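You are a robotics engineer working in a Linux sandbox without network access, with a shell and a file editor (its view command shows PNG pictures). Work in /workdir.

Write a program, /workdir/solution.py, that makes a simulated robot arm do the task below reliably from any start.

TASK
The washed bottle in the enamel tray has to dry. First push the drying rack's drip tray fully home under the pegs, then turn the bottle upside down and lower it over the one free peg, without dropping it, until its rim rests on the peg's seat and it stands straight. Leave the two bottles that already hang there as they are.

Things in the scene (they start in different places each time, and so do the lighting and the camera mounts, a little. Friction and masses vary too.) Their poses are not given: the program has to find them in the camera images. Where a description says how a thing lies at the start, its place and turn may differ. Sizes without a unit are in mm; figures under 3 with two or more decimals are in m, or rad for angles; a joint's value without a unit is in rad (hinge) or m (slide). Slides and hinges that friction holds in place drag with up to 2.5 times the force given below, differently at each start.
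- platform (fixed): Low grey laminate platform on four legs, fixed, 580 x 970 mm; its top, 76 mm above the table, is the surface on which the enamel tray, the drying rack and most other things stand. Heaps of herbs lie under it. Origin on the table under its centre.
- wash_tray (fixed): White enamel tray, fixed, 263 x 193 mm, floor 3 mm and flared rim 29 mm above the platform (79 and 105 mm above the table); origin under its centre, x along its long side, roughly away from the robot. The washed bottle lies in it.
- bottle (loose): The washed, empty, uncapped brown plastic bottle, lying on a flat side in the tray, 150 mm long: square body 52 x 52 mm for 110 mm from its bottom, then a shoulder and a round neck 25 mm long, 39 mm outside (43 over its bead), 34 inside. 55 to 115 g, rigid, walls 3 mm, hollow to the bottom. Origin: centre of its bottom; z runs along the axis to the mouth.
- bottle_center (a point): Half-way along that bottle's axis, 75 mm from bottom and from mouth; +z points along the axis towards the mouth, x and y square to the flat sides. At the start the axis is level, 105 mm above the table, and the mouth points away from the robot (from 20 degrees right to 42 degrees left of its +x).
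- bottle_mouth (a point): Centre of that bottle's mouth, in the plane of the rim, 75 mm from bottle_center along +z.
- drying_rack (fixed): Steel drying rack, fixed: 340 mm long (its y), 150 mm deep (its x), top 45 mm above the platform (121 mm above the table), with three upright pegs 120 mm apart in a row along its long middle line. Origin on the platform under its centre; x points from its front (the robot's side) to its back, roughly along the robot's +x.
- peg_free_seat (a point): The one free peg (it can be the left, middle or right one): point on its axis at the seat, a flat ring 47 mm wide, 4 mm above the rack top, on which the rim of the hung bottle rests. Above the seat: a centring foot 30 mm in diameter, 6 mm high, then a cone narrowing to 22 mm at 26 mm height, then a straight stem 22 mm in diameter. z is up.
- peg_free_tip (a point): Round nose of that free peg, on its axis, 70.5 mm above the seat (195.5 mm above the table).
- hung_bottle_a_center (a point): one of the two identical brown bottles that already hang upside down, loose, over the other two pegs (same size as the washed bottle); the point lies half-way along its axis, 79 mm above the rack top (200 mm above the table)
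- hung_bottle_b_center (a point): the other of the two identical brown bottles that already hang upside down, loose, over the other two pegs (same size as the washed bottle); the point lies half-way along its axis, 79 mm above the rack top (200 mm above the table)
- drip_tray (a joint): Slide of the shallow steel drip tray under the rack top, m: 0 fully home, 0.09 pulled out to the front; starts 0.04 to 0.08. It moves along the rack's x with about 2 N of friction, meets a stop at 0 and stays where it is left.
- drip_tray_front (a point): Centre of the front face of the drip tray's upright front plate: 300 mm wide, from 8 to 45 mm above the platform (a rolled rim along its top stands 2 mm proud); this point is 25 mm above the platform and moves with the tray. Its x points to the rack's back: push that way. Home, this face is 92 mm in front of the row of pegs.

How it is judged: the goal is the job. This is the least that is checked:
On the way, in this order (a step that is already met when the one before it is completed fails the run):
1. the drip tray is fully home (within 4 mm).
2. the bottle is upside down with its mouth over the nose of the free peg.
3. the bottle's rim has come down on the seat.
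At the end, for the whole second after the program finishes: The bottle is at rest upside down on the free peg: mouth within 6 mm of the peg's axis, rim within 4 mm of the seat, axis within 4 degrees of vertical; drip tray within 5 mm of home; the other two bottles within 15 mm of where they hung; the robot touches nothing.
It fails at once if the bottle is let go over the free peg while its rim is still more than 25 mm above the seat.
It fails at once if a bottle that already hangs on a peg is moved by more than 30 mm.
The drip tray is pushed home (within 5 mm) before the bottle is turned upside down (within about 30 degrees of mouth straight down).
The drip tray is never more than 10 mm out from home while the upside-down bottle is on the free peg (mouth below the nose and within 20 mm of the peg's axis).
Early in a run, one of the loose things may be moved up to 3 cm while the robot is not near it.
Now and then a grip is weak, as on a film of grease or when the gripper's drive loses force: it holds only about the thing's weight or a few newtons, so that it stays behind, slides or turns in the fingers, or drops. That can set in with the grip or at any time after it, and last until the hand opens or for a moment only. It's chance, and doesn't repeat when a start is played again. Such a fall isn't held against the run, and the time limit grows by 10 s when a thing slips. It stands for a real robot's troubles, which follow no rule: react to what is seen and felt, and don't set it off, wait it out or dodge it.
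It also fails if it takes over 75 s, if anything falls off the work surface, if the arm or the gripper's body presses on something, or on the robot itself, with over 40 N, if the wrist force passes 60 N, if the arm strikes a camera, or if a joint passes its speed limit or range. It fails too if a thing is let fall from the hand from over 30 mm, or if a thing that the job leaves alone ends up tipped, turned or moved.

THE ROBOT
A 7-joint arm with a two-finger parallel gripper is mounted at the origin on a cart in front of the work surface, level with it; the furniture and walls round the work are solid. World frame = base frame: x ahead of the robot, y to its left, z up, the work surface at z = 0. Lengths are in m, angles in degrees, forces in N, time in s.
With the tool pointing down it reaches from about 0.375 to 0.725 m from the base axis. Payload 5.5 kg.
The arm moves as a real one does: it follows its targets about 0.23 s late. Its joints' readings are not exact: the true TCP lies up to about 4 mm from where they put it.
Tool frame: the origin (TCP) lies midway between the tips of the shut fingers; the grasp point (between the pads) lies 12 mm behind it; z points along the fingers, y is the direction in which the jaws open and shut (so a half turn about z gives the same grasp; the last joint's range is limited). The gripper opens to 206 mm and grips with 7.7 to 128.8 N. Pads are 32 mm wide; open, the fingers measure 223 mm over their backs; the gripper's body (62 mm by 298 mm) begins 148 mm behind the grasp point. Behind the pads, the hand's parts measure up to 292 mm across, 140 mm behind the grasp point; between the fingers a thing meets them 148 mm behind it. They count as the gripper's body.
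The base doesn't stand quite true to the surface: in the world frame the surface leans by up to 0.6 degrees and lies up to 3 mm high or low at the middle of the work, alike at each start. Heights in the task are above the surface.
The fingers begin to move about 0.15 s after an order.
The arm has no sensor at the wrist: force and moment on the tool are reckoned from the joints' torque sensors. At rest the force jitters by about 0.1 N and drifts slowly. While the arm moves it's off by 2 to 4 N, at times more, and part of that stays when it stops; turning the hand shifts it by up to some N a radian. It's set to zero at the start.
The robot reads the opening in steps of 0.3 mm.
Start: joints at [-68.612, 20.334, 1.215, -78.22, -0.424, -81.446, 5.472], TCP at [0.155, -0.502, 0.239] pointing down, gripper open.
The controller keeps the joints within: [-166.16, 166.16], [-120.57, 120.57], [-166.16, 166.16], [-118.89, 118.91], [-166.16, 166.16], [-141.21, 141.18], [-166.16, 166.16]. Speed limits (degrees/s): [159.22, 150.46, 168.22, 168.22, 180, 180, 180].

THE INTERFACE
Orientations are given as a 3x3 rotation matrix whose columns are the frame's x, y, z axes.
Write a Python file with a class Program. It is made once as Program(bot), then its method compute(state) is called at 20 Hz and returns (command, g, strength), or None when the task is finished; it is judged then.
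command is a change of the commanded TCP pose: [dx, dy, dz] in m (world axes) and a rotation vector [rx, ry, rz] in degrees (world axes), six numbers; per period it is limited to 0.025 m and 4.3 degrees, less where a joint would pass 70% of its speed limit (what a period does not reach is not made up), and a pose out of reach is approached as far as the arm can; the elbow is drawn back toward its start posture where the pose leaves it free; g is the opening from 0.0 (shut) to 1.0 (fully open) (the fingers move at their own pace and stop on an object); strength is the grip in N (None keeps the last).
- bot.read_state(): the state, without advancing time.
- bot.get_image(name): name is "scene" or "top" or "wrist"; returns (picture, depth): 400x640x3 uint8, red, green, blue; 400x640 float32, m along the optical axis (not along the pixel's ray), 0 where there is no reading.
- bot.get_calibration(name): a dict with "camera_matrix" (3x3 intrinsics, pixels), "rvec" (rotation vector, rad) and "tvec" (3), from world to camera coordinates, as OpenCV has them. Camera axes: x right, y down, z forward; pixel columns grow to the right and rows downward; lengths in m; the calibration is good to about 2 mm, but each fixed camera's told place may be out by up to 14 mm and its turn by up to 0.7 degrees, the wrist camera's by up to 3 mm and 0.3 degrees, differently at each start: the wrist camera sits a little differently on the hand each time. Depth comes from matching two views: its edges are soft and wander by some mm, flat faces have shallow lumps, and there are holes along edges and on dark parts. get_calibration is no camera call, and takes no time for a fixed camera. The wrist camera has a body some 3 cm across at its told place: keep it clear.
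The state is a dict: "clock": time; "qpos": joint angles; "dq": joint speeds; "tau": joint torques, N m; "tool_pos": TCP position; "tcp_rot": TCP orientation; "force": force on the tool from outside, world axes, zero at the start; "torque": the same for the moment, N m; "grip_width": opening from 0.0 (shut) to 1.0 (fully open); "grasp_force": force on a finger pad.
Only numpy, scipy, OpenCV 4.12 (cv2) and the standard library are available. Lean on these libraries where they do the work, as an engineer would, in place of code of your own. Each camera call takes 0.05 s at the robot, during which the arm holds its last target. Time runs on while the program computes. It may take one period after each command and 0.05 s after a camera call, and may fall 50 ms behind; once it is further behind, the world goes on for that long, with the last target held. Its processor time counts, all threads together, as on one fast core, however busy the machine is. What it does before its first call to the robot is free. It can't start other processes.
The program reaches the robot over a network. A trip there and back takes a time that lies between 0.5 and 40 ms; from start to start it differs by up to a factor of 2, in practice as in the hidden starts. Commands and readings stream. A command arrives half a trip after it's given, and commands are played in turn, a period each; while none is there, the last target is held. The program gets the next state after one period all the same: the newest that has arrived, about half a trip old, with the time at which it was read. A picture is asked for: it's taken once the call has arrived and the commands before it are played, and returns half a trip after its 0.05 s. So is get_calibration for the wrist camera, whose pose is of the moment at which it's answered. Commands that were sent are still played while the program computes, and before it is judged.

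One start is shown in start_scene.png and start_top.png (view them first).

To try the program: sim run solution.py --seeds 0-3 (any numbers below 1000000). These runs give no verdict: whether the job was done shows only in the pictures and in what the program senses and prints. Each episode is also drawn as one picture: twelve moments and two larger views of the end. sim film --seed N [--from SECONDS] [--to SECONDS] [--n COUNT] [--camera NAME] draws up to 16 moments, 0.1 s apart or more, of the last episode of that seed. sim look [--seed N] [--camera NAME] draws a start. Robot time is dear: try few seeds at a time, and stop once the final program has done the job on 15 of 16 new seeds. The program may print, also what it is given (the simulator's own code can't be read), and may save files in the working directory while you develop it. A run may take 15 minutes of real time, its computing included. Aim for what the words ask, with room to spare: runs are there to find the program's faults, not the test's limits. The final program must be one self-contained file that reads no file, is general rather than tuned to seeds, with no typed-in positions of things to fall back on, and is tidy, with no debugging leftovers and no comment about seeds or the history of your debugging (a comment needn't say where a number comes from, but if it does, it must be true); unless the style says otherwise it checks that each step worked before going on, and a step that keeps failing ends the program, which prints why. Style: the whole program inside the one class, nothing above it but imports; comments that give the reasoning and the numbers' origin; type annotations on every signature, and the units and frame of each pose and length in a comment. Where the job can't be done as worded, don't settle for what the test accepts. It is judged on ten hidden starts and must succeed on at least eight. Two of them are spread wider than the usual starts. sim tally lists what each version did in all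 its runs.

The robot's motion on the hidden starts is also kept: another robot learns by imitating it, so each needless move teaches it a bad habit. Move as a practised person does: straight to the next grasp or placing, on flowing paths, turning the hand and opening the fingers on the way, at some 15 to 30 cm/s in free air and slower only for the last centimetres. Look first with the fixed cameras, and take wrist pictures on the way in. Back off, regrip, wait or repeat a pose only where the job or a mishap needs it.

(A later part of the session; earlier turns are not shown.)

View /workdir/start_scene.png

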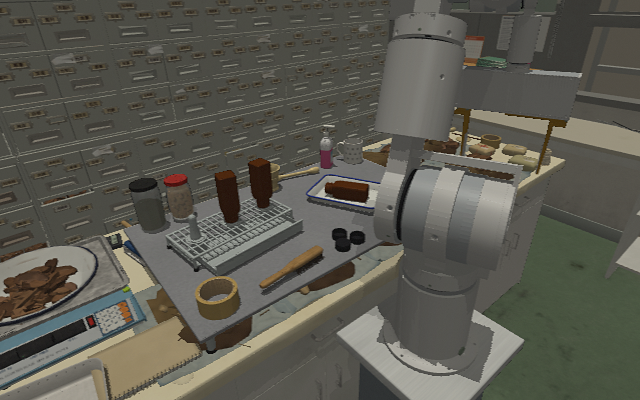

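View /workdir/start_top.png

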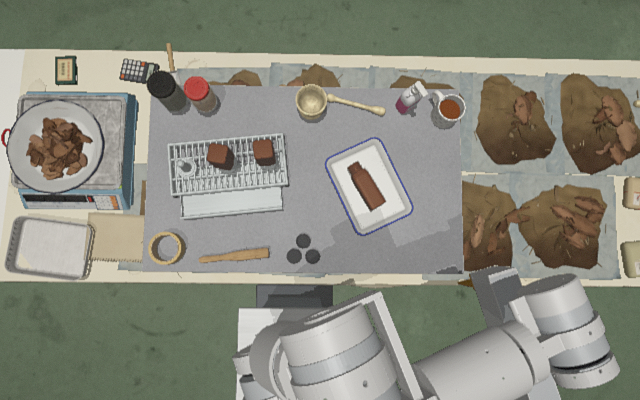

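```bash
cd /workdir; python3 - <<'E'
s=open('/workdir/solution.py').read()
def rep(a,b):
    global s
    assert s.count(a)==1,(s.count(a),a)
    s=s.replace(a,b)
rep('''        depth: np.ndarray  # m along''','''        solid: np.ndarray  # mask of the pixels that are not just behind an edge, where depth scatters
        depth: np.ndarray  # m along''')
rep('''        return self.View(brown > 0, depth,''','''        solid = depth < cv2.erode(np.where(depth > 0, depth, np.float32(9)), np.ones((13, 13))) + 0.04
        return self.View(brown > 0, solid, depth,''')
a=s.index("        # The stray points that depth scatters behind a high");b=s.index("        close = close[(np.abs")
s=s[:a]+'''        close = view.points[view.solid & (np.abs(view.points[..., 0] - bottle[0, 3]) < 0.12)
                            & (np.abs(view.points[..., 1] - bottle[1, 3]) < 0.12)]
'''+s[b:]
rep('''turn about their normal.
        mask = view.brown.copy()''','''turn about their normal.
        mask = view.brown & view.solid''')
rep('''        obstacles = np.r_[self._thin(close, 0.007) + 0.005 * self.UP, self.clutter, self._neighbours()]
''','''        peg = self._seat() + np.linspace(0, self.PEG, 8)[:, None] * self.UP
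        obstacles = np.r_[self._thin(close, 0.007) + 0.005 * self.UP, self.clutter, self._neighbours(), peg]
''')
rep("[0.09, 0.12, self.LENGTH],","np.linspace(0.045, self.LENGTH, 4),")
rep('''        keep = (room > 0.004) & (ends[:, 2, 2] < 0.05)
''','''        # The clutter is only known to a centimetre or two, so it gets a wider berth.
        berth = self._hand_clearance(ends, self.WIDTH, self.clutter[np.linalg.norm(self.clutter - seat, axis=1) < 0.55])
        keep = (room > 0.004) & (berth > 0.02) & (ends[:, 2, 2] < 0.05)
''')
rep("which, heading, ends, room = which[keep], heading[keep], ends[keep], room[keep]","which, heading, ends, room, berth = which[keep], heading[keep], ends[keep], room[keep], berth[keep]")
a=s.index("        # The cost is in seconds");b=s.index("    def _route(")
s=s[:a]+'''        if slack.max() <= 0:
            raise self.Mishap("the arm cannot turn the bottle over the peg with this grip")
        # The cost is in seconds: the way's duration, and penalties for less than 30 mm to the
        # neighbours, 50 mm to the clutter or 6 degrees to a joint's limit, for a hand less than
        # 25 degrees above level, and for a grip far from the centre of mass, about which a weak
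        # grip lets the bottle swing.
        lever = np.abs(np.linalg.inv(helds)[which, 2, 3] + 0.02 * ends[:, 2, 2])
        shortfall = np.maximum(1 - np.array([room / 0.03, berth / 0.05, slack / np.radians(6)]), 0)
        cost = (self._durations(path, angles, self.FAST).sum(0) + [4, 4, 1.5] @ shortfall ** 2
                + 3 * np.maximum(ends[:, 2, 2] + np.sin(np.radians(25)), 0) + 30 * lever)
        best = np.argmin(np.where(slack > 0, cost, np.inf))
        self.note("plan", np.array([room[best], berth[best], np.degrees(slack[best]), lever[best], np.degrees(np.arcsin(-ends[best, 2, 2])), np.degrees(heading[best]), self.free]))
        return int(which[best]), float(heading[best])

'''+s[b:]
rep('''        heading = yield from self._align(heading)
        yield from self._lower(heading)
        yield from self._let_go()''','''        for _ in range(3):
            heading = yield from self._align(heading)
            if (yield from self._lower(heading)):
                break
            # It is caught on the peg, or has slid down in the fingers; the next look tells.
            yield from self._settle()
        else:
            raise self.Mishap("the bottle keeps stopping short of the seat")
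        yield from self._let_go()''')
a=s.index("        if self._mouth(self.bottle)[2] > self._seat()[2] + 0.005:");b=s.index("    def _let_go(")
s=s[:a]+"        return self._mouth(self.bottle)[2] < self._seat()[2] + 0.005\n\n"+s[b:]
rep('"""Lowers the bottle over the peg until the seat is felt."""','"""Lowers the bottle over the peg until something is felt. Returns whether that is the seat."""')
a=s.index("        self.opening = 0.0\n        for _ in range(16)");b=s.index("        if abs(self._width() - self.WIDTH) > 0.004")
s=s[:a]+'''        self.opening = 0.0
        for _ in range(12):
            yield self._step()
            if self.state["grasp_force"] > 0.5 * self.GRIP:
                break
        else:
            raise self.Mishap("the grip did not take up its force")
'''+s[b:]
rep('''        if self._see_held(self._look("wrist")):
            # Still low''','''        if self._see_held(self._look("wrist")) or self.state["grasp_force"] < 0.5 * self.GRIP:
            # Still low''')
rep('"the bottle slipped as it was lifted"','"the grip gave way as the bottle was lifted"')
rep("GRIP = 20.0","GRIP = 15.0")
open('/workdir/solution.py','w').write(s)
E
cd dev; cat > o5.py <<'E'
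from rp import *
Program.note=lambda s,*a:print('   ',*a) if a[0] in('held',) else 0
for tag,tl in(('2333',25),('0725',25),('1681',15)):
    p,d=load(tag);p.held=p._grip_pose(np.radians(tl),-.01,.011)
    for i in range(5,len(d['shots'])-1):p._see_held(view(p,d,i))
E
cat > mc.py <<'E'
from off import *
from scipy.spatial.transform import Rotation as Rot
N={}
Program.note=lambda s,*a:N.__setitem__(a[0],a[1])
rng=np.random.default_rng(int(sys.argv[2]));W=float(sys.argv[3])
def U(a,b):return (a+b)/2+W*(b-a)/2*rng.uniform(-1,1)
p=Program(Bot(caps[0]));p._survey();st0=p.state;T0=p.target;v=p._look('top');v=v._replace(solid=v.solid&False)
L=p._local(p.rack,p.clutter);cl=p.clutter[~((np.abs(L[:,0]+.04)<.16)&(np.abs(L[:,1])<.22)&(p.clutter[:,2]<.135))&~((p.clutter[:,1]<-.03)&(p.clutter[:,0]<.7))]
res=[]
for k in range(int(sys.argv[1])):
    p.state,p.target,p.clutter,p.held=st0,T0,cl,None;p.queue=p.queue[:0]
    yaw=U(-13,13);p.rack=p._pose(Rot.from_euler('z',yaw,degrees=True).as_matrix(),[U(.56,.63),U(.08,.24),.076]);p.free=k%3-1;p.front=-.092-U(.04,.08)
    by=np.radians(U(-20,45));p.bed=b=p._levelled(p._pose(Rot.from_euler('z',by).as_matrix()@np.array([[0,0,1],[0,-1,0],[1,0,0.]]),[U(.42,.56),U(-.38,-.16),.105]))
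    ready=p._pushing_pose(p.front-.018);above=p._moved(ready,.05*p.UP);p._go(p._route(p.target,above,.04*p.UP,.16*p.UP),p._line(above,ready,.15));s0=N['go']
    teleport(p,p._moved(p._pushing_pose(-.11),.08*p.UP))
    tag=f'{p.free:2d} {p.rack[:2,3].round(2)} {yaw:.0f} {b[:2,3].round(2)} {np.degrees(by):.0f} push {s0:.1f}'
    try:p._head_for(b,v)
    except p.Mishap as m:print(tag,m);continue
    if p.plan.heading is None:print(tag,'relay');continue
    s1=N['go'];teleport(p,p._end());p.held=p.plan.held;p.state['grip_width']=.052/.206;p._go_over_peg(p.plan.heading,.03)
    Q=p.queue;nb=p._neighbours();g=(p._hand_clearance(Q,.052,nb).min(),p._clearance(Q@p.held,p.BODY,nb).min(),p._hand_clearance(Q[15:],.052,cl).min(),p._clearance((Q@p.held)[15:],p.BODY,cl).min())
    r=np.r_[N['plan'][:5],s0,s1,N['go'],N['rise'],len(Q)*.05,g];res.append(r)
    if r[0]<.008 or min(s0,s1,N['go'])<0 or N['rise']>.22 or min(g)<.015:print(tag,r.round(3))
print('room berth slack lever tilt s0 s1 s2 rise T gaps');print(np.percentile(res,[0,5,50,95,100],axis=0).round(3))
E
export OMP_NUM_THREADS=1 OPENBLAS_NUM_THREADS=1; python3 o5.py; python3 mc.py 150 0 1; python3 mc.py 150 1 1.5
```

```text
    held [-0.0022  0.0004 -0.0025] 0.16888435022601528 0.9266277394836641 0.0
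    held [-0.0002 -0.0005  0.    ] 0.18633100003735692 0.9306748936583552 0.0
    held [0.0005 0.0001 0.    ] 0.059785674039214205 0.9293851094743409 0.0
    held [-0.0005  0.0002 -0.0001] 0.15607994896342287 0.9330651591534711 0.0
    held [ 0.0003  0.0008 -0.    ] 0.5239858052738693 0.8824017412278202 0.0
    held [0.0003 0.     0.0001] 0.03133545480201362 0.9225865966249851 0.0
    held [0.0005 0.0005 0.0001] 0.016793605323129544 0.9077727655505973 0.0
    held [-0.0007 -0.0009 -0.0003] 0.016179872735900745 0.9216939902230029 0.0
    held [ 0.0006 -0.0026 -0.0005] 0.157970061117133 0.9340804537708639 0.0
    held [ 0.0003  0.0002 -0.    ] 0.18410878144169687 0.9356936266130342 0.0
    held [-0.0001 -0.0002 -0.0001] 0.24749006846757463 0.9287583043784869 0.0
    held [-0.      0.0001  0.    ] 0.1525958268913366 0.9357867860154151 0.0
-1 [0.58 0.09] 4 [ 0.55 -0.25] 33 push 1.9 [ 0.058  0.114 23.907  0.013 25.     1.942 18.309 23.673  0.     3.4    0.016  0.003  0.117  0.102]
 0 [0.6  0.23] 6 [ 0.54 -0.37] -20 push 5.5 [ 0.023  0.109  4.956  0.034 30.     5.547  8.626  5.428  0.16   3.95   0.016  0.003  0.136  0.111]
 1 [0.57 0.22] 6 [ 0.48 -0.37] -1 push 2.8 [ 0.056  0.058 17.849  0.013 25.     2.769 18.062 15.998  0.16   4.25   0.016  0.003  0.128  0.065]
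-1 [0.61 0.18] -10 [ 0.56 -0.16] 5 push 8.9 [ 0.071  0.092  7.527  0.013 25.     8.943  7.339  5.674  0.     3.1    0.016  0.003  0.12   0.094]
 0 [0.61 0.19] 5 [ 0.52 -0.26] -11 push 7.1 [ 0.014  0.071  4.223  0.011 15.     7.124 16.479  2.763  0.12   3.6    0.016  0.003  0.135  0.094]
 1 [0.59 0.22] -5 [ 0.5  -0.31] 3 push 6.6 [ 0.049  0.043  5.033  0.016 40.     6.55   4.995  2.933  0.16   4.1    0.016  0.003  0.122  0.055]
-1 [0.58 0.14] 2 [ 0.51 -0.36] -5 push -0.9 [ 0.061  0.114  5.58   0.016 40.    -0.9    6.308  4.262  0.     3.05   0.016  0.003  0.119  0.108]
 0 [0.62 0.12] 9 [ 0.47 -0.35] -16 push 2.7 [ 0.019  0.082  3.686  0.033 25.     2.688  5.705  4.012  0.16   3.8    0.016  0.003  0.138  0.074]
 1 [0.62 0.12] -1 [ 0.45 -0.36] 6 push 8.4 [ 0.057  0.082 16.602  0.013 25.     8.445 16.56  14.678  0.16   4.     0.016  0.003  0.114  0.096]
-1 [0.58 0.19] 2 [ 0.47 -0.36] 41 push 4.9 [ 0.065  0.092 23.805  0.013 25.     4.888 22.656 27.94   0.     3.4    0.016  0.003  0.119  0.094]
 0 [0.62 0.15] 3 [ 0.48 -0.24] 12 push 5.0 [ 0.01   0.088  4.372  0.034 30.     4.956  5.515  3.592  0.12   3.35   0.016  0.003  0.135  0.073]
 1 [0.63 0.15] 13 [ 0.49 -0.21] 12 push 6.0 [ 0.063  0.067  4.202  0.014 30.     6.005  4.067  2.242  0.12   3.45   0.016  0.003  0.133  0.076]
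-1 [0.61 0.19] -2 [ 0.52 -0.18] -13 push 6.3 [ 0.068  0.074  5.726  0.012 20.     6.319  3.919  3.553  0.     2.95   0.016  0.003  0.123  0.081]
 0 [0.56 0.22] 12 [ 0.44 -0.17] 42 push -2.1 [ 0.02   0.129  5.193  0.036 45.    -2.131 10.624  9.29   0.12   3.9    0.016  0.003  0.139  0.124]
 1 [0.62 0.16] 10 [ 0.55 -0.32] 32 push 8.1 [ 0.061  0.064 24.306  0.013 25.     8.055 26.142 23.726  0.12   3.75   0.016  0.003  0.132  0.075]
-1 [0.59 0.23] 1 [ 0.51 -0.37] 28 push 10.1 [ 0.068  0.074 25.358  0.013 25.    10.099 26.985 29.306  0.     3.3    0.016  0.003  0.117  0.084]
 0 [0.56 0.2 ] 6 [ 0.43 -0.19] 40 push 0.4 [ 0.021  0.151  4.783  0.056 45.     0.418 13.258 10.545  0.12   3.45   0.016  0.003  0.135  0.122]
 1 [0.58 0.15] -11 [ 0.46 -0.33] 17 push 2.0 [ 0.052  0.067 18.073  0.013 25.     2.031 18.063 16.086  0.16   3.95   0.016  0.003  0.123  0.077]
-1 [0.58 0.1 ] 10 [ 0.5 -0.2] 18 push 0.1 [ 0.055  0.114  4.167  0.015 35.     0.102  4.385  2.512  0.     3.2    0.016  0.003  0.115  0.103]
 0 [0.58 0.15] 2 [ 0.55 -0.3 ] 21 push -0.7 [ 0.022  0.129  5.226  0.056 45.    -0.736 16.614  7.794  0.12   3.4    0.016  0.003  0.136  0.091]
 1 [0.6  0.22] 1 [ 0.55 -0.37] 6 push 10.1 [ 0.049  0.043  5.899  0.013 25.    10.085 26.343  3.732  0.16   4.25   0.016  0.003  0.122  0.055]
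-1 [0.59 0.21] 8 [ 0.43 -0.24] 4 push 7.8 [ 0.063  0.067  4.878  0.012 20.     7.787  4.453  2.612  0.     3.15   0.016  0.003  0.12   0.08 ]
 0 [0.61 0.23] -6 [ 0.43 -0.3 ] 36 push 14.2 [ 0.03   0.094  6.777  0.013 25.    14.244 21.428  4.48   0.16   3.8    0.016  0.003  0.129  0.103]
 1 [0.59 0.24] -2 [ 0.46 -0.19] 0 push 7.5 [ 0.05   0.046  5.343  0.011 15.     7.547  5.696  4.386  0.12   3.65   0.016  0.003  0.123  0.055]
-1 [0.6  0.14] 10 [ 0.45 -0.19] 1 push -0.5 [ 0.058  0.103  5.231  0.011 15.    -0.465  3.664  2.802  0.     3.15   0.016  0.003  0.122  0.103]
 0 [0.61 0.23] 8 [ 0.54 -0.33] 29 push 6.0 [ 0.019  0.094  5.241  0.016 45.     6.007 26.424  5.303  0.16   3.8    0.016  0.003  0.136  0.105]
 1 [0.61 0.19] -9 [ 0.55 -0.26] 6 push 12.0 [ 0.051  0.045  7.239  0.015 35.    12.003  7.29   5.01   0.16   3.85   0.016  0.003  0.111  0.055]
-1 [0.57 0.16] 2 [ 0.56 -0.25] -14 push 0.7 [ 0.063  0.111  9.05   0.013 25.     0.744  8.204  7.254  0.     2.95   0.016  0.003  0.122  0.106]
 0 [0.61 0.24] -13 [ 0.45 -0.23] 1 push 15.4 [ 0.028  0.083  3.579  0.012 20.    15.421  4.353  2.437  0.12   3.45   0.016  0.003  0.12   0.098]
 1 [0.6  0.18] -8 [ 0.49 -0.22] -15 push 5.1 [ 0.053  0.049  9.231  0.011 15.     5.06   8.365  7.625  0.12   3.55   0.016  0.003  0.118  0.06 ]
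-1 [0.59 0.09] -8 [ 0.48 -0.19] -14 push 0.4 [ 0.066  0.107  6.042  0.011 15.     0.358  4.292  3.904  0.     2.95   0.016  0.003  0.116  0.105]
 0 [0.62 0.2 ] -1 [ 0.43 -0.36] -12 push 8.4 [ 0.026  0.075  4.983  0.011 15.     8.428 16.745  2.765  0.16   3.9    0.016  0.003  0.118  0.089]
 1 [0.6  0.16] 10 [ 0.46 -0.22] 24 push 6.6 [ 0.06   0.065 10.904  0.013 25.     6.59  10.712  9.     0.12   3.5    0.016  0.003  0.132  0.079]
-1 [0.6  0.21] -1 [ 0.45 -0.2 ] 18 push 9.4 [ 0.067  0.078  4.904  0.013 25.     9.385  4.89   2.873  0.     3.2    0.016  0.003  0.121  0.088]
 0 [0.63 0.11] -0 [ 0.49 -0.2 ] 32 push 4.6 [ 0.022  0.07   4.662  0.016 45.     4.578  8.996  7.771  0.12   3.85   0.016  0.003  0.139  0.072]
 1 [0.61 0.23] 3 [ 0.47 -0.31] 34 push 11.7 [ 0.049  0.044  9.374  0.013 25.    11.657 25.763  7.359  0.16   4.15   0.016  0.003  0.122  0.055]
-1 [0.61 0.16] 13 [ 0.43 -0.22] 37 push 6.4 [ 0.057  0.088 14.25   0.013 25.     6.417 13.858 12.373  0.     3.4    0.016  0.003  0.121  0.082]
 0 [0.62 0.13] 8 [ 0.47 -0.29] -5 push 3.6 [ 0.021  0.082  1.105  0.033 25.     3.634  4.182  2.286  0.16   3.85   0.016  0.003  0.139  0.072]
 1 [0.57 0.15] 1 [ 0.54 -0.35] 28 push 2.3 [ 0.056  0.082 23.336  0.013 25.     2.269 18.75  21.056  0.16   3.95   0.016  0.003  0.137  0.096]
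-1 [0.62 0.24] 5 [ 0.56 -0.17] 8 push 8.8 [ 0.065  0.056  4.481  0.014 30.     8.816  4.51   2.494  0.     3.1    0.016  0.003  0.121  0.07 ]
 0 [0.61 0.23] 0 [ 0.52 -0.32] 36 push 10.7 [ 0.03   0.1    5.935  0.016 45.    10.749 29.807  6.046  0.16   3.75   0.016  0.003  0.133  0.101]
 1 [0.6 0.1] 7 [ 0.49 -0.29] -15 push 2.9 [ 0.062  0.107  3.657  0.013 25.     2.921  3.313  2.114  0.12   3.5    0.016  0.003  0.135  0.115]
-1 [0.6 0.1] -2 [ 0.54 -0.18] 24 push 0.5 [ 0.062  0.113 13.732  0.013 25.     0.482 13.662 12.053  0.     3.25   0.016  0.003  0.109  0.096]
 0 [0.56 0.19] 2 [ 0.49 -0.2 ] 34 push 0.5 [ 0.017  0.135  4.895  0.036 45.     0.48  11.517  6.611  0.12   3.35   0.016  0.003  0.136  0.12 ]
 1 [0.58 0.11] 13 [ 0.48 -0.25] 29 push 1.0 [ 0.064  0.114 17.363  0.013 25.     1.001 17.279 15.682  0.12   3.4    0.016  0.003  0.136  0.122]
-1 [0.61 0.12] -10 [ 0.5  -0.27] 36 push 8.6 [ 0.068  0.114 24.206  0.013 25.     8.613 24.577 23.085  0.     3.4    0.016  0.003  0.121  0.105]
 0 [0.57 0.19] 10 [ 0.51 -0.3 ] -9 push 1.2 [ 0.011  0.113  2.447  0.034 30.     1.198  4.352  1.971  0.16   3.8    0.016  0.003  0.138  0.119]
 1 [0.63 0.11] -4 [ 0.44 -0.19] -18 push 7.5 [ 0.056  0.061  6.782  0.011 10.     7.503  5.501  5.318  0.12   3.55   0.016  0.003  0.099  0.083]
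-1 [0.6  0.12] 8 [ 0.52 -0.22] -19 push 2.2 [ 0.058  0.098  7.697  0.012 20.     2.159  5.331  5.561  0.     2.95   0.016  0.003  0.123  0.113]
 0 [0.6  0.09] 4 [ 0.48 -0.16] 17 push 4.2 [ 0.011  0.074  2.311  0.011 10.     4.224 12.13   4.048  0.12   3.8    0.016  0.003  0.139  0.081]
 1 [0.57 0.17] 11 [ 0.46 -0.22] -11 push -1.1 [ 0.06   0.075  7.029  0.011 15.    -1.079  6.515  5.773  0.12   3.55   0.016  0.003  0.135  0.093]
-1 [0.58 0.12] 10 [ 0.49 -0.32] 18 push -1.5 [ 0.057  0.107 20.633  0.013 25.    -1.514 19.632 19.108  0.     3.25   0.016  0.003  0.12   0.105]
 0 [0.56 0.17] -11 [ 0.44 -0.28] 43 push 2.8 [ 0.024  0.115  7.738  0.016 45.     2.806 21.179  9.212  0.12   3.4    0.016  0.003  0.136  0.11 ]
 1 [0.58 0.2 ] -3 [ 0.43 -0.3 ] 27 push 3.4 [ 0.049  0.047  6.443  0.013 25.     3.386 18.446  5.537  0.16   4.05   0.016  0.003  0.124  0.061]
-1 [0.59 0.09] 1 [ 0.44 -0.19] 41 push 2.7 [ 0.06   0.114 13.551  0.013 25.     2.656 13.426 11.849  0.     3.45   0.016  0.003  0.118  0.101]
 0 [0.59 0.15] 8 [ 0.54 -0.21] 24 push -0.0 [ 0.019  0.086  5.007  0.016 45.    -0.042  8.513  7.02   0.12   3.75   0.016  0.003  0.138  0.088]
 1 [0.62 0.21] 5 [ 0.43 -0.29] 29 push 12.4 [ 0.057  0.038 17.526  0.013 25.    12.401 16.993 15.388  0.16   4.05   0.016  0.003  0.118  0.055]
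-1 [0.57 0.23] -3 [ 0.47 -0.16] -20 push 8.3 [ 0.07   0.087  9.266  0.011 10.     8.262  7.494  7.08   0.     2.9    0.016  0.003  0.124  0.101]
 0 [0.62 0.11] -6 [ 0.52 -0.16] 42 push 6.0 [ 0.019  0.065  5.406  0.016 45.     5.992 14.996 -0.95   0.2    4.8    0.016  0.003  0.138  0.076]
 1 [0.63 0.21] 2 [ 0.51 -0.3 ] 38 push 10.1 [ 0.055  0.041 21.879  0.013 25.    10.101 29.767 20.303  0.16   4.05   0.016  0.003  0.107  0.055]
-1 [0.58 0.2 ] 1 [ 0.5  -0.23] 18 push 5.6 [ 0.066  0.095  4.483  0.016 40.     5.554  4.93   3.124  0.     3.2    0.016  0.003  0.12   0.099]
 0 [0.57 0.18] 7 [ 0.52 -0.25] 20 push 0.7 [ 0.018  0.113  4.618  0.036 45.     0.702  8.022  6.443  0.12   3.75   0.016  0.003  0.137  0.11 ]
 1 [0.6  0.15] 6 [ 0.52 -0.23] -5 push 4.6 [ 0.059  0.069  4.609  0.013 25.     4.634  4.499  3.001  0.12   3.5    0.016  0.003  0.134  0.081]
-1 [0.63 0.19] -8 [ 0.49 -0.28] 35 push 12.3 [ 0.07   0.077 22.911  0.013 25.    12.293 23.019 21.559  0.     3.35   0.016  0.003  0.12   0.08 ]
 0 [0.57 0.19] -6 [ 0.47 -0.25] 24 push 2.1 [ 0.021  0.104  4.066  0.013 25.     2.135 14.714  3.18   0.12   3.35   0.016  0.003  0.135  0.115]
 1 [0.63 0.14] 2 [ 0.55 -0.37] 37 push 9.8 [ 0.058  0.068 24.934  0.013 25.     9.814 27.442 22.859  0.16   4.05   0.016  0.003  0.11   0.078]
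-1 [0.6  0.21] -8 [ 0.44 -0.27] -8 push 9.6 [ 0.071  0.081  4.827  0.012 20.     9.598  4.539  2.659  0.     3.05   0.016  0.003  0.12   0.092]
 0 [0.58 0.09] 8 [ 0.43 -0.21] -8 push -0.5 [ 0.013  0.087  3.252  0.011 10.    -0.519  6.724  5.32   0.12   3.6    0.016  0.003  0.137  0.098]
 1 [0.59 0.13] 8 [ 0.5  -0.26] 3 push 2.5 [ 0.061  0.094  5.976  0.014 30.     2.456  6.316  4.201  0.12   3.5    0.016  0.003  0.135  0.105]
-1 [0.6  0.19] -4 [ 0.51 -0.25] 5 push 7.5 [ 0.068  0.086  5.825  0.014 30.     7.505  6.279  4.051  0.     3.1    0.016  0.003  0.12   0.087]
 0 [0.58 0.17] -4 [ 0.47 -0.26] 20 push 2.6 [ 0.017  0.108  4.686  0.016 45.     2.644  5.942  4.416  0.12   3.45   0.016  0.003  0.135  0.096]
 1 [0.59 0.21] 13 [ 0.55 -0.32] 37 push 7.2 [ 0.059  0.054 23.245  0.013 25.     7.21  24.525 21.026  0.16   4.1    0.016  0.003  0.126  0.065]
-1 [0.59 0.11] -13 [ 0.55 -0.25] 38 push 1.8 [ 0.069  0.114 21.536  0.013 25.     1.759 23.112 25.969  0.     3.45   0.016  0.003  0.121  0.105]
 0 [0.62 0.18] 0 [ 0.48 -0.21] 41 push 10.3 [ 0.024  0.098  3.329  0.016 45.    10.314 16.512  5.     0.12   3.25   0.016  0.003  0.135  0.085]
 1 [0.57 0.13] 0 [ 0.42 -0.28] -11 push -0.9 [ 0.057  0.09   3.48   0.012 20.    -0.901  3.936  2.12   0.12   3.65   0.016  0.003  0.134  0.102]
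-1 [0.6  0.13] 7 [ 0.56 -0.21] 11 push 2.2 [ 0.058  0.101  6.403  0.015 35.     2.223  6.805  4.812  0.     3.15   0.016  0.003  0.119  0.105]
 0 [0.58 0.1 ] 9 [ 0.49 -0.34] 8 push 1.0 [ 0.021  0.101  4.568  0.016 45.     1.004  8.559  6.878  0.12   3.65   0.016  0.003  0.137  0.095]
 1 [0.62 0.13] 7 [ 0.52 -0.35] 19 push 6.1 [ 0.061  0.077 23.277  0.013 25.     6.121 25.82  22.933  0.12   3.8    0.016  0.003  0.124  0.089]
-1 [0.61 0.17] -6 [ 0.48 -0.31] 9 push 6.0 [ 0.068  0.094 14.425  0.013 25.     5.999 14.66  12.73   0.     3.2    0.016  0.003  0.12   0.09 ]
 0 [0.61 0.12] -7 [ 0.51 -0.25] -2 push 3.2 [ 0.02   0.066  6.044  0.011 15.     3.231 16.249  4.697  0.12   3.45   0.016  0.003  0.136  0.077]
 1 [0.62 0.11] 3 [ 0.43 -0.26] -12 push 8.2 [ 0.06   0.076  6.524  0.011 15.     8.223  5.982  5.082  0.12   3.55   0.016  0.003  0.116  0.102]
-1 [0.62 0.08] -9 [ 0.45 -0.3 ] 11 push 6.7 [ 0.065  0.113 11.827  0.013 25.     6.679 11.931 10.029  0.     3.25   0.016  0.003  0.121  0.106]
 0 [0.58 0.23] -7 [ 0.51 -0.23] 5 push 8.5 [ 0.028  0.07  12.838  0.011 15.     8.481 15.504 13.264  0.12   3.45   0.016  0.003  0.135  0.116]
 1 [0.57 0.17] 4 [ 0.5  -0.35] 32 push -1.4 [ 0.056  0.068 21.457  0.013 25.    -1.434 19.441 19.253  0.16   4.05   0.016  0.003  0.133  0.087]
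-1 [0.58 0.23] -11 [ 0.48 -0.21] 38 push 9.9 [ 0.074  0.1   17.713  0.013 25.     9.881 18.033 16.354  0.     3.35   0.016  0.003  0.121  0.105]
 0 [0.61 0.13] -0 [ 0.42 -0.22] -3 push 2.8 [ 0.013  0.057  4.373  0.011 10.     2.8    7.592  3.88   0.12   3.45   0.016  0.003  0.135  0.074]
 1 [0.61 0.19] 5 [ 0.51 -0.38] -13 push 6.0 [ 0.056  0.042  4.663  0.016 40.     6.013  4.241  2.465  0.16   4.2    0.016  0.003  0.122  0.061]
-1 [0.59 0.14] -8 [ 0.51 -0.3 ] 8 push 6.2 [ 0.068  0.114 14.654  0.013 25.     6.181 15.07  13.081  0.     3.15   0.016  0.003  0.121  0.107]
 0 [0.58 0.1 ] 5 [ 0.48 -0.35] 23 push -1.3 [ 0.017  0.103  4.329  0.016 45.    -1.33  19.401  8.021  0.16   3.9    0.016  0.003  0.14   0.097]
 1 [0.61 0.11] 4 [ 0.55 -0.21] 3 push 3.3 [ 0.06   0.096  5.336  0.014 30.     3.272  5.469  3.56   0.16   3.5    0.016  0.003  0.13   0.109]
-1 [0.63 0.08] -6 [ 0.52 -0.26] -4 push 8.8 [ 0.063  0.102  4.311  0.014 30.     8.809  4.478  2.379  0.     3.1    0.016  0.003  0.122  0.107]
 0 [0.58 0.2 ] -1 [ 0.53 -0.28] -4 push 5.9 [ 0.023  0.063  4.604  0.011 15.     5.944 20.807  3.263  0.12   3.55   0.016  0.003  0.135  0.116]
 1 [0.6  0.21] 10 [ 0.47 -0.27] 1 push 8.1 [ 0.053  0.046  5.588  0.013 25.     8.137  6.863  4.907  0.16   3.95   0.016  0.003  0.123  0.06 ]
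-1 [0.62 0.11] -1 [ 0.43 -0.38] 38 push 3.5 [ 0.062  0.097 27.191  0.013 25.     3.498 25.119 31.478  0.     3.45   0.016  0.003  0.12   0.104]
 0 [0.59 0.24] -5 [ 0.49 -0.35] 31 push 11.6 [ 0.031  0.097  5.726  0.013 25.    11.567 28.283  3.427  0.16   3.9    0.016  0.003  0.137  0.109]
 1 [0.59 0.12] -3 [ 0.55 -0.28] 7 push 2.9 [ 0.056  0.088 17.424  0.013 25.     2.921 17.502 15.718  0.16   3.65   0.016  0.003  0.136  0.1  ]
-1 [0.56 0.09] 12 [ 0.45 -0.25] 23 push -0.4 [ 0.055  0.114 12.503  0.013 25.    -0.406 12.571 10.746  0.     3.35   0.016  0.003  0.121  0.105]
 0 [0.58 0.12] 8 [ 0.44 -0.36] 11 push -1.0 [ 0.018  0.094  5.135  0.016 45.    -1.047 11.483  8.526  0.16   3.9    0.016  0.003  0.139  0.089]
< truncated lines 111-219 >
...   3.95   0.016  0.003  0.085  0.049]
-1 [0.59 0.05] 5 [ 0.56 -0.17] -31 push -0.6 [ 0.056  0.114  9.824  0.012 20.    -0.646  5.125  7.945  0.     2.75   0.016  0.003  0.103  0.082]
 0 [0.61 0.08] 17 [ 0.52 -0.31] 7 push 5.2 [ 0.027  0.08   4.93   0.013 25.     5.163 16.447  8.763  0.12   3.65   0.016  0.003  0.137  0.079]
 1 [0.56 0.12] 7 [ 0.41 -0.12] 5 push -1.6 [ 0.06   0.036  5.053  0.01   5.    -1.556  4.275  4.047  0.12   3.35   0.016  0.003  0.112  0.118]
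-1 [0.63 0.13] 7 [ 0.59 -0.37] 43 push 3.3 [ 0.058  0.079 30.822  0.013 25.     3.336 27.141 35.019  0.     3.45   0.016  0.003  0.12   0.081]
 0 [0.58 0.19] -1 [ 0.49 -0.22] -26 push 6.2 [ 0.021  0.066  5.916  0.011 15.     6.155  7.238  4.489  0.12   3.7    0.016  0.003  0.136  0.105]
 1 [0.65 0.14] -5 [ 0.48 -0.34] 43 push 13.6 [ 0.055  0.053 22.777  0.013 25.    13.621 31.449 21.348  0.16   4.     0.016  0.003  0.082  0.054]
-1 [0.64 0.27] -8 [ 0.53 -0.36] -9 push 20.3 [ 0.073  0.055  5.197  0.016 40.    20.258  5.477  3.785  0.     3.15   0.016  0.003  0.114  0.074]
 0 [0.6  0.14] -7 [ 0.42 -0.23] 59 push 6.3 [ 0.02   0.085  6.638  0.016 45.     6.288 24.167  8.458  0.12   3.2    0.016  0.003  0.137  0.079]
 1 [0.55 0.09] -18 [ 0.57 -0.42] 35 push -1.6 [ 0.051  0.104 26.325  0.013 25.    -1.579 20.307 23.988  0.16   4.     0.016  0.003  0.137  0.102]
-1 [0.59 0.14] 7 [ 0.49 -0.35] -6 push -0.2 [ 0.059  0.114  6.192  0.015 35.    -0.201  6.919  4.577  0.     3.05   0.016  0.003  0.119  0.104]
 0 [0.6  0.08] -4 [ 0.48 -0.17] 5 push 4.4 [ 0.012  0.073  3.959  0.011 10.     4.374 11.938  1.308  0.2    3.65   0.016  0.003  0.139  0.087]
 1 [0.6  0.25] 6 [ 0.47 -0.39] -26 push 12.1 [ 0.055  0.056  5.095  0.014 30.    12.143  4.839  2.825  0.16   4.45   0.016  0.003  0.127  0.056]
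-1 [0.6  0.07] 2 [ 0.47 -0.13] 18 push 0.5 [ 0.059  0.106  7.992  0.011 15.     0.503  6.341  5.64   0.     3.25   0.016  0.003  0.107  0.093]
 0 [0.57 0.08] 14 [ 0.54 -0.33] -21 push -0.7 [ 0.015  0.111  4.848  0.014 30.    -0.684  5.807  5.254  0.16   3.65   0.016  0.003  0.138  0.106]
 1 [0.6  0.26] -5 [ 0.54 -0.3 ] -20 push 17.5 [ 0.051  0.051  9.822  0.013 25.    17.541  8.95   7.722  0.16   4.2    0.016  0.003  0.125  0.055]
-1 [0.64 0.1 ] -8 [ 0.55 -0.2 ] 58 push 8.8 [ 0.066  0.088 28.72   0.013 25.     8.801 30.186 31.626  0.     3.55   0.016  0.003  0.115  0.099]
 0 [0.63 0.11] 9 [ 0.57 -0.14] 42 push 5.4 [ 0.032  0.071  6.863  0.016 45.     5.372 16.268 10.025  0.24   4.3    0.016  0.003  0.142  0.073]
 1 [0.55 0.13] 16 [ 0.47 -0.35] 51 push -1.1 [ 0.064  0.107 21.881  0.013 25.    -1.078 17.648 21.481  0.12   3.75   0.016  0.003  0.137  0.118]
-1 [0.57 0.23] -19 [ 0.45 -0.26] -20 push 14.7 [ 0.076  0.107  7.763  0.011 15.    14.686  7.116  5.776  0.     2.95   0.016  0.003  0.121  0.109]
 0 [0.64 0.09] -5 [ 0.58 -0.15] 40 push 7.9 [ 0.02   0.058  5.919  0.016 45.     7.88  16.14   1.358  0.24   3.65   0.016  0.     0.137  0.071]
 1 [0.63 0.2 ] -14 [ 0.42 -0.19] -34 push 16.0 [ 0.05   0.053  4.235  0.011 10.    15.956  2.837  2.606  0.12   3.75   0.016  0.003  0.083  0.055]
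-1 [0.58 0.1 ] -16 [ 0.4  -0.31] -1 push 0.3 [ 0.07   0.114  4.951  0.013 25.     0.277  5.588  3.131  0.     3.15   0.016  0.003  0.121  0.106]
 0 [0.62 0.12] -7 [ 0.57 -0.19] 16 push 5.2 [ 0.019  0.066  3.961  0.016 40.     5.205  5.815  2.654  0.16   3.45   0.016  0.003  0.138  0.073]
 1 [0.59 0.15] -4 [ 0.47 -0.26] -23 push 1.0 [ 0.055  0.063  3.912  0.012 20.     1.028  2.96   2.376  0.12   3.65   0.016  0.003  0.128  0.074]
-1 [0.61 0.16] -2 [ 0.45 -0.23] 31 push 6.9 [ 0.066  0.102 13.981  0.013 25.     6.855 13.994 12.286  0.     3.35   0.016  0.003  0.121  0.095]
 0 [0.56 0.12] 9 [ 0.59 -0.42] 58 push -0.8 [  0.015   0.122   3.781   0.035  35.     -0.783 -15.355   0.517   0.16    4.15    0.016   0.003   0.122   0.095]
 1 [0.64 0.26] 13 [ 0.54 -0.25] 30 push 12.5 [ 0.059  0.049 22.246  0.013 25.    12.529 22.067 20.72   0.12   3.85   0.016  0.003  0.12   0.055]
-1 [0.6  0.09] 11 [ 0.54 -0.38] 52 push 5.3 [ 0.055  0.095 27.479  0.013 25.     5.309 20.794 31.778  0.     3.55   0.016  0.003  0.12   0.105]
 0 [0.57 0.19] 13 [ 0.42 -0.41] -15 push 2.5 [ 0.02   0.109  2.19   0.035 35.     2.541  4.228  1.743  0.16   4.     0.016  0.003  0.137  0.114]
 1 [0.55 0.06] -17 [ 0.41 -0.26] 14 push -1.2 [ 0.052  0.103  4.742  0.014 30.    -1.183  4.75   2.642  0.16   3.6    0.016  0.003  0.137  0.095]
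-1 [0.59 0.09] 2 [ 0.47 -0.27] 49 push 2.1 [ 0.059  0.113 25.29   0.013 25.     2.118 20.846 26.041  0.     3.55   0.016  0.003  0.122  0.105]
 0 [0.57 0.21] 17 [ 0.46 -0.26] 41 push 1.2 [ 0.022  0.112  4.392  0.016 45.     1.224 20.828  8.122  0.12   3.85   0.016  0.003  0.138  0.123]
 1 [0.63 0.26] -5 [ 0.54 -0.16] 59 push 16.8 [ 0.049  0.039  7.136  0.013 25.    16.779 28.628  6.381  0.12   3.65   0.016  0.003  0.111  0.055]
-1 [0.57 0.28] 15 [ 0.42 -0.16] 12 push 6.4 [ 0.062  0.068  7.587  0.011 10.     6.447  6.235  5.089  0.     3.2    0.016  0.003  0.121  0.085]
 0 [0.61 0.09] -6 [ 0.43 -0.42] 1 push 6.9 [ 0.019  0.083  6.002  0.036 45.     6.879 11.517  8.058  0.12   3.65   0.016  0.003  0.134  0.076]
 1 [0.64 0.09] 11 [ 0.4  -0.22] -2 push 12.0 [ 0.065  0.059  5.984  0.011 10.    11.979  5.185  4.629  0.08   3.3    0.016  0.003  0.115  0.098]
-1 [0.6  0.26] -5 [ 0.58 -0.24] 54 push 10.0 [ 0.022  0.092  4.059  0.016 45.     9.989 32.143 10.043  0.     2.8    0.016  0.003  0.126  0.084]
 0 [0.55 0.06] 0 [ 0.48 -0.43] 47 push -0.3 [ 0.022  0.155  5.846  0.056 45.    -0.283 17.394 11.061  0.16   4.1    0.016  0.003  0.141  0.124]
 1 [0.62 0.08] -11 [ 0.51 -0.16] -8 push 9.8 [ 0.055  0.058  8.9    0.011 15.     9.824  7.592  7.335  0.24   3.85   0.016  0.003  0.099  0.081]
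-1 [0.61 0.17] -11 [ 0.56 -0.36] 20 push 9.1 [ 0.071  0.104 23.221  0.013 25.     9.112 27.518 27.218  0.     3.25   0.016  0.003  0.119  0.101]
 0 [0.55 0.16] -0 [ 0.48 -0.34] 61 push -1.9 [ 0.021  0.135  3.329  0.036 45.    -1.865 19.868  5.124  0.16   3.7    0.016  0.003  0.138  0.114]
 1 [0.58 0.07] 3 [ 0.57 -0.11] 42 push -1.0 [ 0.061  0.101 20.116  0.013 25.    -0.961 18.378 18.538  0.24   3.55   0.004  0.     0.139  0.105]
-1 [0.57 0.07] -5 [ 0.43 -0.15] 42 push -0.4 [ 0.062  0.114  9.513  0.013 25.    -0.375  9.429  7.767  0.     3.45   0.016  0.003  0.106  0.09 ]
 0 [0.56 0.19] 8 [ 0.42 -0.16] 55 push -1.6 [ 0.018  0.155  6.594  0.056 45.    -1.561 19.899 11.57   0.08   3.15   0.016  0.003  0.134  0.115]
 1 [0.57 0.11] 11 [ 0.45 -0.2 ] -1 push -1.5 [ 0.063  0.072  4.375  0.011 15.    -1.537  4.071  3.309  0.12   3.4    0.016  0.003  0.135  0.121]
-1 [0.59 0.13] -14 [ 0.52 -0.29] 23 push 5.1 [ 0.07   0.114 21.045  0.013 25.     5.137 22.096 20.327  0.     3.3    0.016  0.003  0.121  0.106]
 0 [0.63 0.26] 15 [ 0.48 -0.34] 35 push 13.8 [ 0.026  0.08   9.484  0.016 45.    13.827 30.148 11.84   0.16   4.1    0.016  0.003  0.115  0.077]
 1 [0.64 0.23] 6 [ 0.55 -0.2 ] -14 push 16.4 [ 0.057  0.045  4.483  0.013 25.    16.407  2.629  2.375  0.12   3.65   0.016  0.003  0.104  0.055]
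-1 [0.56 0.25] 14 [ 0.46 -0.11] -10 push 2.3 [ 0.062  0.073  6.319  0.011 10.     2.331  4.007  3.982  0.     2.95   0.016  0.003  0.124  0.09 ]
 0 [0.55 0.12] 18 [ 0.39 -0.42] -33 push -1.5 [ 0.016  0.112  2.509  0.013 25.    -1.514  5.373  4.014  0.16   3.85   0.016  0.003  0.137  0.111]
 1 [0.58 0.12] 14 [ 0.54 -0.31] -5 push -0.7 [ 0.064  0.114  6.483  0.015 35.    -0.728  6.774  4.724  0.12   3.6    0.016  0.003  0.135  0.122]
-1 [0.58 0.08] -8 [ 0.57 -0.28] 49 push 4.4 [ 0.064  0.114 21.539  0.013 25.     4.36  19.746 25.969  0.     3.55   0.016  0.003  0.121  0.105]
 0 [0.63 0.13] 7 [ 0.4  -0.39] 37 push 6.2 [ 0.031  0.063  5.295  0.016 45.     6.165 27.924  7.718  0.16   4.1    0.016  0.003  0.14   0.069]
 1 [0.62 0.08] 10 [ 0.45 -0.32] 42 push 1.8 [ 0.064  0.1   22.395  0.013 25.     1.803 23.94  22.018  0.12   3.6    0.016  0.003  0.136  0.102]
-1 [0.59 0.07] -15 [ 0.51 -0.41] 25 push 2.3 [ 0.068  0.114 20.455  0.013 25.     2.264 21.347 24.581  0.     3.35   0.016  0.003  0.12   0.105]
 0 [0.62 0.07] 5 [ 0.43 -0.13] 44 push 4.4 [ 0.03   0.089  5.18   0.016 45.     4.374  5.254  4.244  0.12   3.95   0.016  0.003  0.141  0.079]
 1 [0.62 0.25] 18 [ 0.58 -0.42] 29 push 12.4 [ 0.062  0.056 22.264  0.013 25.    12.441 30.599 20.958  0.16   4.5    0.016  0.003  0.127  0.057]
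-1 [0.57 0.23] 13 [ 0.47 -0.29] 42 push 1.1 [ 0.061  0.074 25.741  0.013 25.     1.058 22.214 25.371  0.     3.4    0.016  0.003  0.12   0.084]
 0 [0.55 0.08] 17 [ 0.42 -0.11] 53 push -1.2 [ 0.027  0.115  5.822  0.016 45.    -1.235  8.592  7.891  0.12   3.9    0.016  0.003  0.141  0.118]
 1 [0.64 0.26] -9 [ 0.45 -0.13] -35 push 23.8 [ 0.051  0.041  6.317  0.011 10.    23.756  4.262  4.459  0.12   3.8    0.016  0.003  0.081  0.053]
-1 [0.58 0.25] 11 [ 0.43 -0.12] -2 push 7.3 [0.062 0.062 8.494 0.01  5.    7.318 6.314 5.953 0.    3.05  0.016 0.003 0.123 0.079]
 0 [0.59 0.1 ] 12 [ 0.43 -0.29] 2 push -0.6 [ 0.022  0.097  3.74   0.033 25.    -0.583  5.181  3.266  0.16   3.85   0.016  0.003  0.14   0.087]
 1 [0.62 0.07] 9 [ 0.4  -0.16] 30 push 1.6 [ 0.065  0.069  3.89   0.011 15.     1.611  3.63   2.408  0.08   3.05   0.016  0.003  0.124  0.088]
-1 [0.63 0.04] 18 [ 0.57 -0.27] 21 push 8.2 [ 0.051  0.08  24.424  0.013 25.     8.227 23.836 22.756  0.     3.3    0.016  0.003  0.117  0.081]
 0 [0.64 0.27] -16 [ 0.56 -0.19] -31 push 24.8 [ 0.031  0.065  4.65   0.013 25.    24.841  1.28   2.933  0.12   3.7    0.016  0.003  0.097  0.067]
 1 [0.54 0.14] 18 [ 0.54 -0.32] -26 push -1.6 [ 0.064  0.114  5.106  0.014 30.    -1.602  2.696  3.112  0.16   3.85   0.016  0.003  0.137  0.122]
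-1 [0.56 0.23] -18 [ 0.53 -0.39] -15 push 8.8 [ 0.074  0.114  4.439  0.016 40.     8.836  5.317  3.373  0.     3.15   0.016  0.003  0.115  0.103]
 0 [0.61 0.04] 7 [ 0.54 -0.2 ] 35 push 3.5 [ 0.028  0.111  8.178  0.016 45.     3.542 15.333 11.973  0.24   4.25   0.016  0.003  0.142  0.094]
 1 [0.62 0.26] 15 [ 0.42 -0.34] -33 push 12.7 [ 0.06   0.058  5.351  0.012 20.    12.682  4.188  3.56   0.16   4.35   0.016  0.003  0.128  0.058]
-1 [0.55 0.16] -18 [ 0.54 -0.15] -8 push 3.5 [ 0.075  0.114  6.605  0.012 20.     3.54   6.193  4.909  0.     2.95   0.016  0.003  0.118  0.107]
 0 [0.58 0.21] 14 [ 0.43 -0.22] -22 push -0.1 [ 0.01   0.087  3.224  0.011 10.    -0.111  6.5    5.121  0.12   3.55   0.016  0.003  0.135  0.116]
 1 [0.56 0.13] -9 [ 0.39 -0.35] 6 push 2.5 [ 0.053  0.088 12.674  0.013 25.     2.521 13.006 10.745  0.16   4.     0.016  0.003  0.136  0.099]
-1 [0.58 0.07] -11 [ 0.46 -0.13] 31 push 0.3 [ 0.066  0.114  4.331  0.013 25.     0.274  4.217  2.402  0.     3.3    0.016  0.003  0.099  0.085]
 0 [0.57 0.05] 14 [ 0.45 -0.24] -13 push -0.1 [ 0.022  0.107  6.213  0.011 15.    -0.135  6.158  5.941  0.12   3.55   0.016  0.003  0.137  0.108]
 1 [0.57 0.15] 19 [ 0.43 -0.24] 30 push -1.0 [ 0.066  0.1   12.589  0.013 25.    -0.997 12.507 10.828  0.12   3.5    0.016  0.003  0.135  0.116]
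-1 [0.61 0.07] 2 [ 0.56 -0.16] 59 push 7.2 [ 0.058  0.104 27.695  0.013 25.     7.175 23.03  29.984  0.     3.55   0.016  0.003  0.097  0.082]
 0 [0.64 0.13] 17 [ 0.5  -0.21] 26 push 7.6 [ 0.025  0.055  6.369  0.013 25.     7.611 13.557 10.031  0.12   3.8    0.016  0.003  0.135  0.069]
 1 [0.63 0.14] -7 [ 0.52 -0.36] -35 push 13.4 [ 0.054  0.061  5.188  0.014 30.    13.429  1.364  2.56   0.16   4.     0.016  0.003  0.089  0.062]
-1 [0.56 0.12] 18 [ 0.58 -0.18] 14 push -1.0 [ 0.054  0.112 18.391  0.012 20.    -1.045 17.573 16.687  0.     3.15   0.016  0.003  0.111  0.098]
 0 [0.57 0.13] -15 [ 0.48 -0.28] -4 push -1.6 [ 0.027  0.072  8.721  0.011 15.    -1.643 15.189  7.415  0.12   3.45   0.016  0.003  0.136  0.1  ]
 1 [0.63 0.05] -7 [ 0.51 -0.27] 44 push 8.8 [ 0.057  0.058 25.635  0.013 25.     8.776 25.541 23.29   0.16   3.5    0.016  0.003  0.117  0.074]
-1 [0.56 0.15] -5 [ 0.51 -0.11] 22 push -1.5 [ 0.067  0.114  7.309  0.012 20.    -1.547  6.975  5.42   0.     3.2    0.016  0.003  0.104  0.091]
 0 [0.65 0.27] 15 [ 0.52 -0.32] -6 push 14.6 [ 0.024  0.063  3.332  0.015 35.    14.598  5.143  3.04   0.16   3.95   0.016  0.003  0.098  0.06 ]
 1 [0.56 0.15] 12 [ 0.51 -0.4 ] 8 push -1.1 [ 0.061  0.1   21.024  0.013 25.    -1.121 21.333 18.842  0.16   4.15   0.016  0.003  0.136  0.116]
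-1 [0.64 0.2 ] -8 [ 0.55 -0.18] 14 push 16.8 [ 0.07   0.067  6.721  0.014 30.    16.807  6.831  4.906  0.     3.15   0.016  0.003  0.121  0.074]
 0 [0.57 0.1 ] 13 [ 0.5  -0.36] 15 push -0.4 [ 0.024  0.105  6.046  0.016 45.    -0.402 18.138 10.608  0.12   3.7    0.016  0.003  0.137  0.099]
 1 [0.62 0.13] -7 [ 0.58 -0.37] -32 push 5.7 [ 0.054  0.073  7.755  0.015 35.     5.664  2.216  4.903  0.16   3.95   0.016  0.003  0.1    0.077]
-1 [0.64 0.1 ] -1 [ 0.57 -0.26] 60 push 11.4 [ 0.061  0.08  30.027  0.013 25.    11.37  28.441 34.564  0.     3.6    0.016  0.003  0.121  0.095]
 0 [0.61 0.1 ] -17 [ 0.52 -0.29] 55 push 8.8 [ 0.03   0.067  4.967  0.013 25.     8.776 25.533  4.253  0.12   3.2    0.016  0.003  0.138  0.08 ]
 1 [0.58 0.25] -17 [ 0.51 -0.35] -5 push 13.8 [ 0.049  0.05   6.112  0.016 40.    13.758  5.763  3.617  0.16   4.3    0.016  0.003  0.12   0.055]
-1 [0.62 0.11] 2 [ 0.46 -0.36] 20 push 6.5 [ 0.06   0.087 23.849  0.013 25.     6.499 23.977 22.372  0.     3.3    0.016  0.003  0.12   0.103]
 0 [0.6  0.26] -15 [ 0.59 -0.26] 48 push 21.2 [ 0.031  0.069 30.896  0.013 25.    21.228 35.72  30.054  0.12   3.55   0.016  0.003  0.131  0.08 ]
 1 [0.62 0.17] 18 [ 0.53 -0.36] 9 push 7.1 [ 0.065  0.062 22.565  0.013 25.     7.092 24.241 22.292  0.12   3.9    0.016  0.003  0.13   0.079]
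-1 [0.59 0.2 ] 8 [ 0.47 -0.34] -13 push 0.9 [ 0.061  0.07   4.795  0.014 30.     0.939  5.187  2.832  0.     3.05   0.016  0.003  0.117  0.079]
 0 [0.61 0.19] -17 [ 0.47 -0.14] 22 push 8.8 [ 0.03   0.09   4.577  0.012 20.     8.785  5.174  3.359  0.12   3.25   0.016  0.003  0.134  0.093]
 1 [0.57 0.22] -19 [ 0.56 -0.32] -1 push 11.9 [ 0.049  0.038  8.569  0.013 25.    11.927 20.463  7.33   0.12   3.95   0.016  0.003  0.12   0.055]
-1 [0.64 0.06] -10 [ 0.43 -0.27] -5 push 5.4 [ 0.065  0.106  5.036  0.012 20.     5.356  4.325  2.713  0.     3.15   0.016  0.003  0.122  0.106]
 0 [0.64 0.22] -1 [ 0.45 -0.11] 18 push 15.5 [ 0.028  0.066  5.145  0.011 10.    15.541  6.501  5.726  0.08   3.25   0.016  0.003  0.098  0.074]
 1 [0.64 0.2 ] -4 [ 0.47 -0.31] -2 push 9.6 [ 0.053  0.053  6.751  0.014 30.     9.626  6.768  4.577  0.16   4.1    0.016  0.003  0.093  0.057]
room berth slack lever tilt s0 s1 s2 rise T gaps
[[  0.006   0.036   2.19    0.01    5.     -1.865 -15.355  -0.702   0.      2.75    0.004   0.      0.072   0.039]
 [  0.016   0.046   3.515   0.011  10.     -1.543   2.892   2.376   0.      2.972   0.016   0.003   0.095   0.055]
 [  0.054   0.081   6.318   0.013  25.      5.661   7.588   5.751   0.12    3.55    0.016   0.003   0.122   0.09 ]
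 [  0.071   0.115  26.364   0.034  45.     17.211  30.169  28.062   0.182   4.2     0.016   0.003   0.14    0.12 ]
 [  0.076   0.155  30.896   0.056  45.     24.841  35.72   35.019   0.24    4.5     0.016   0.003   0.142   0.124]]
```

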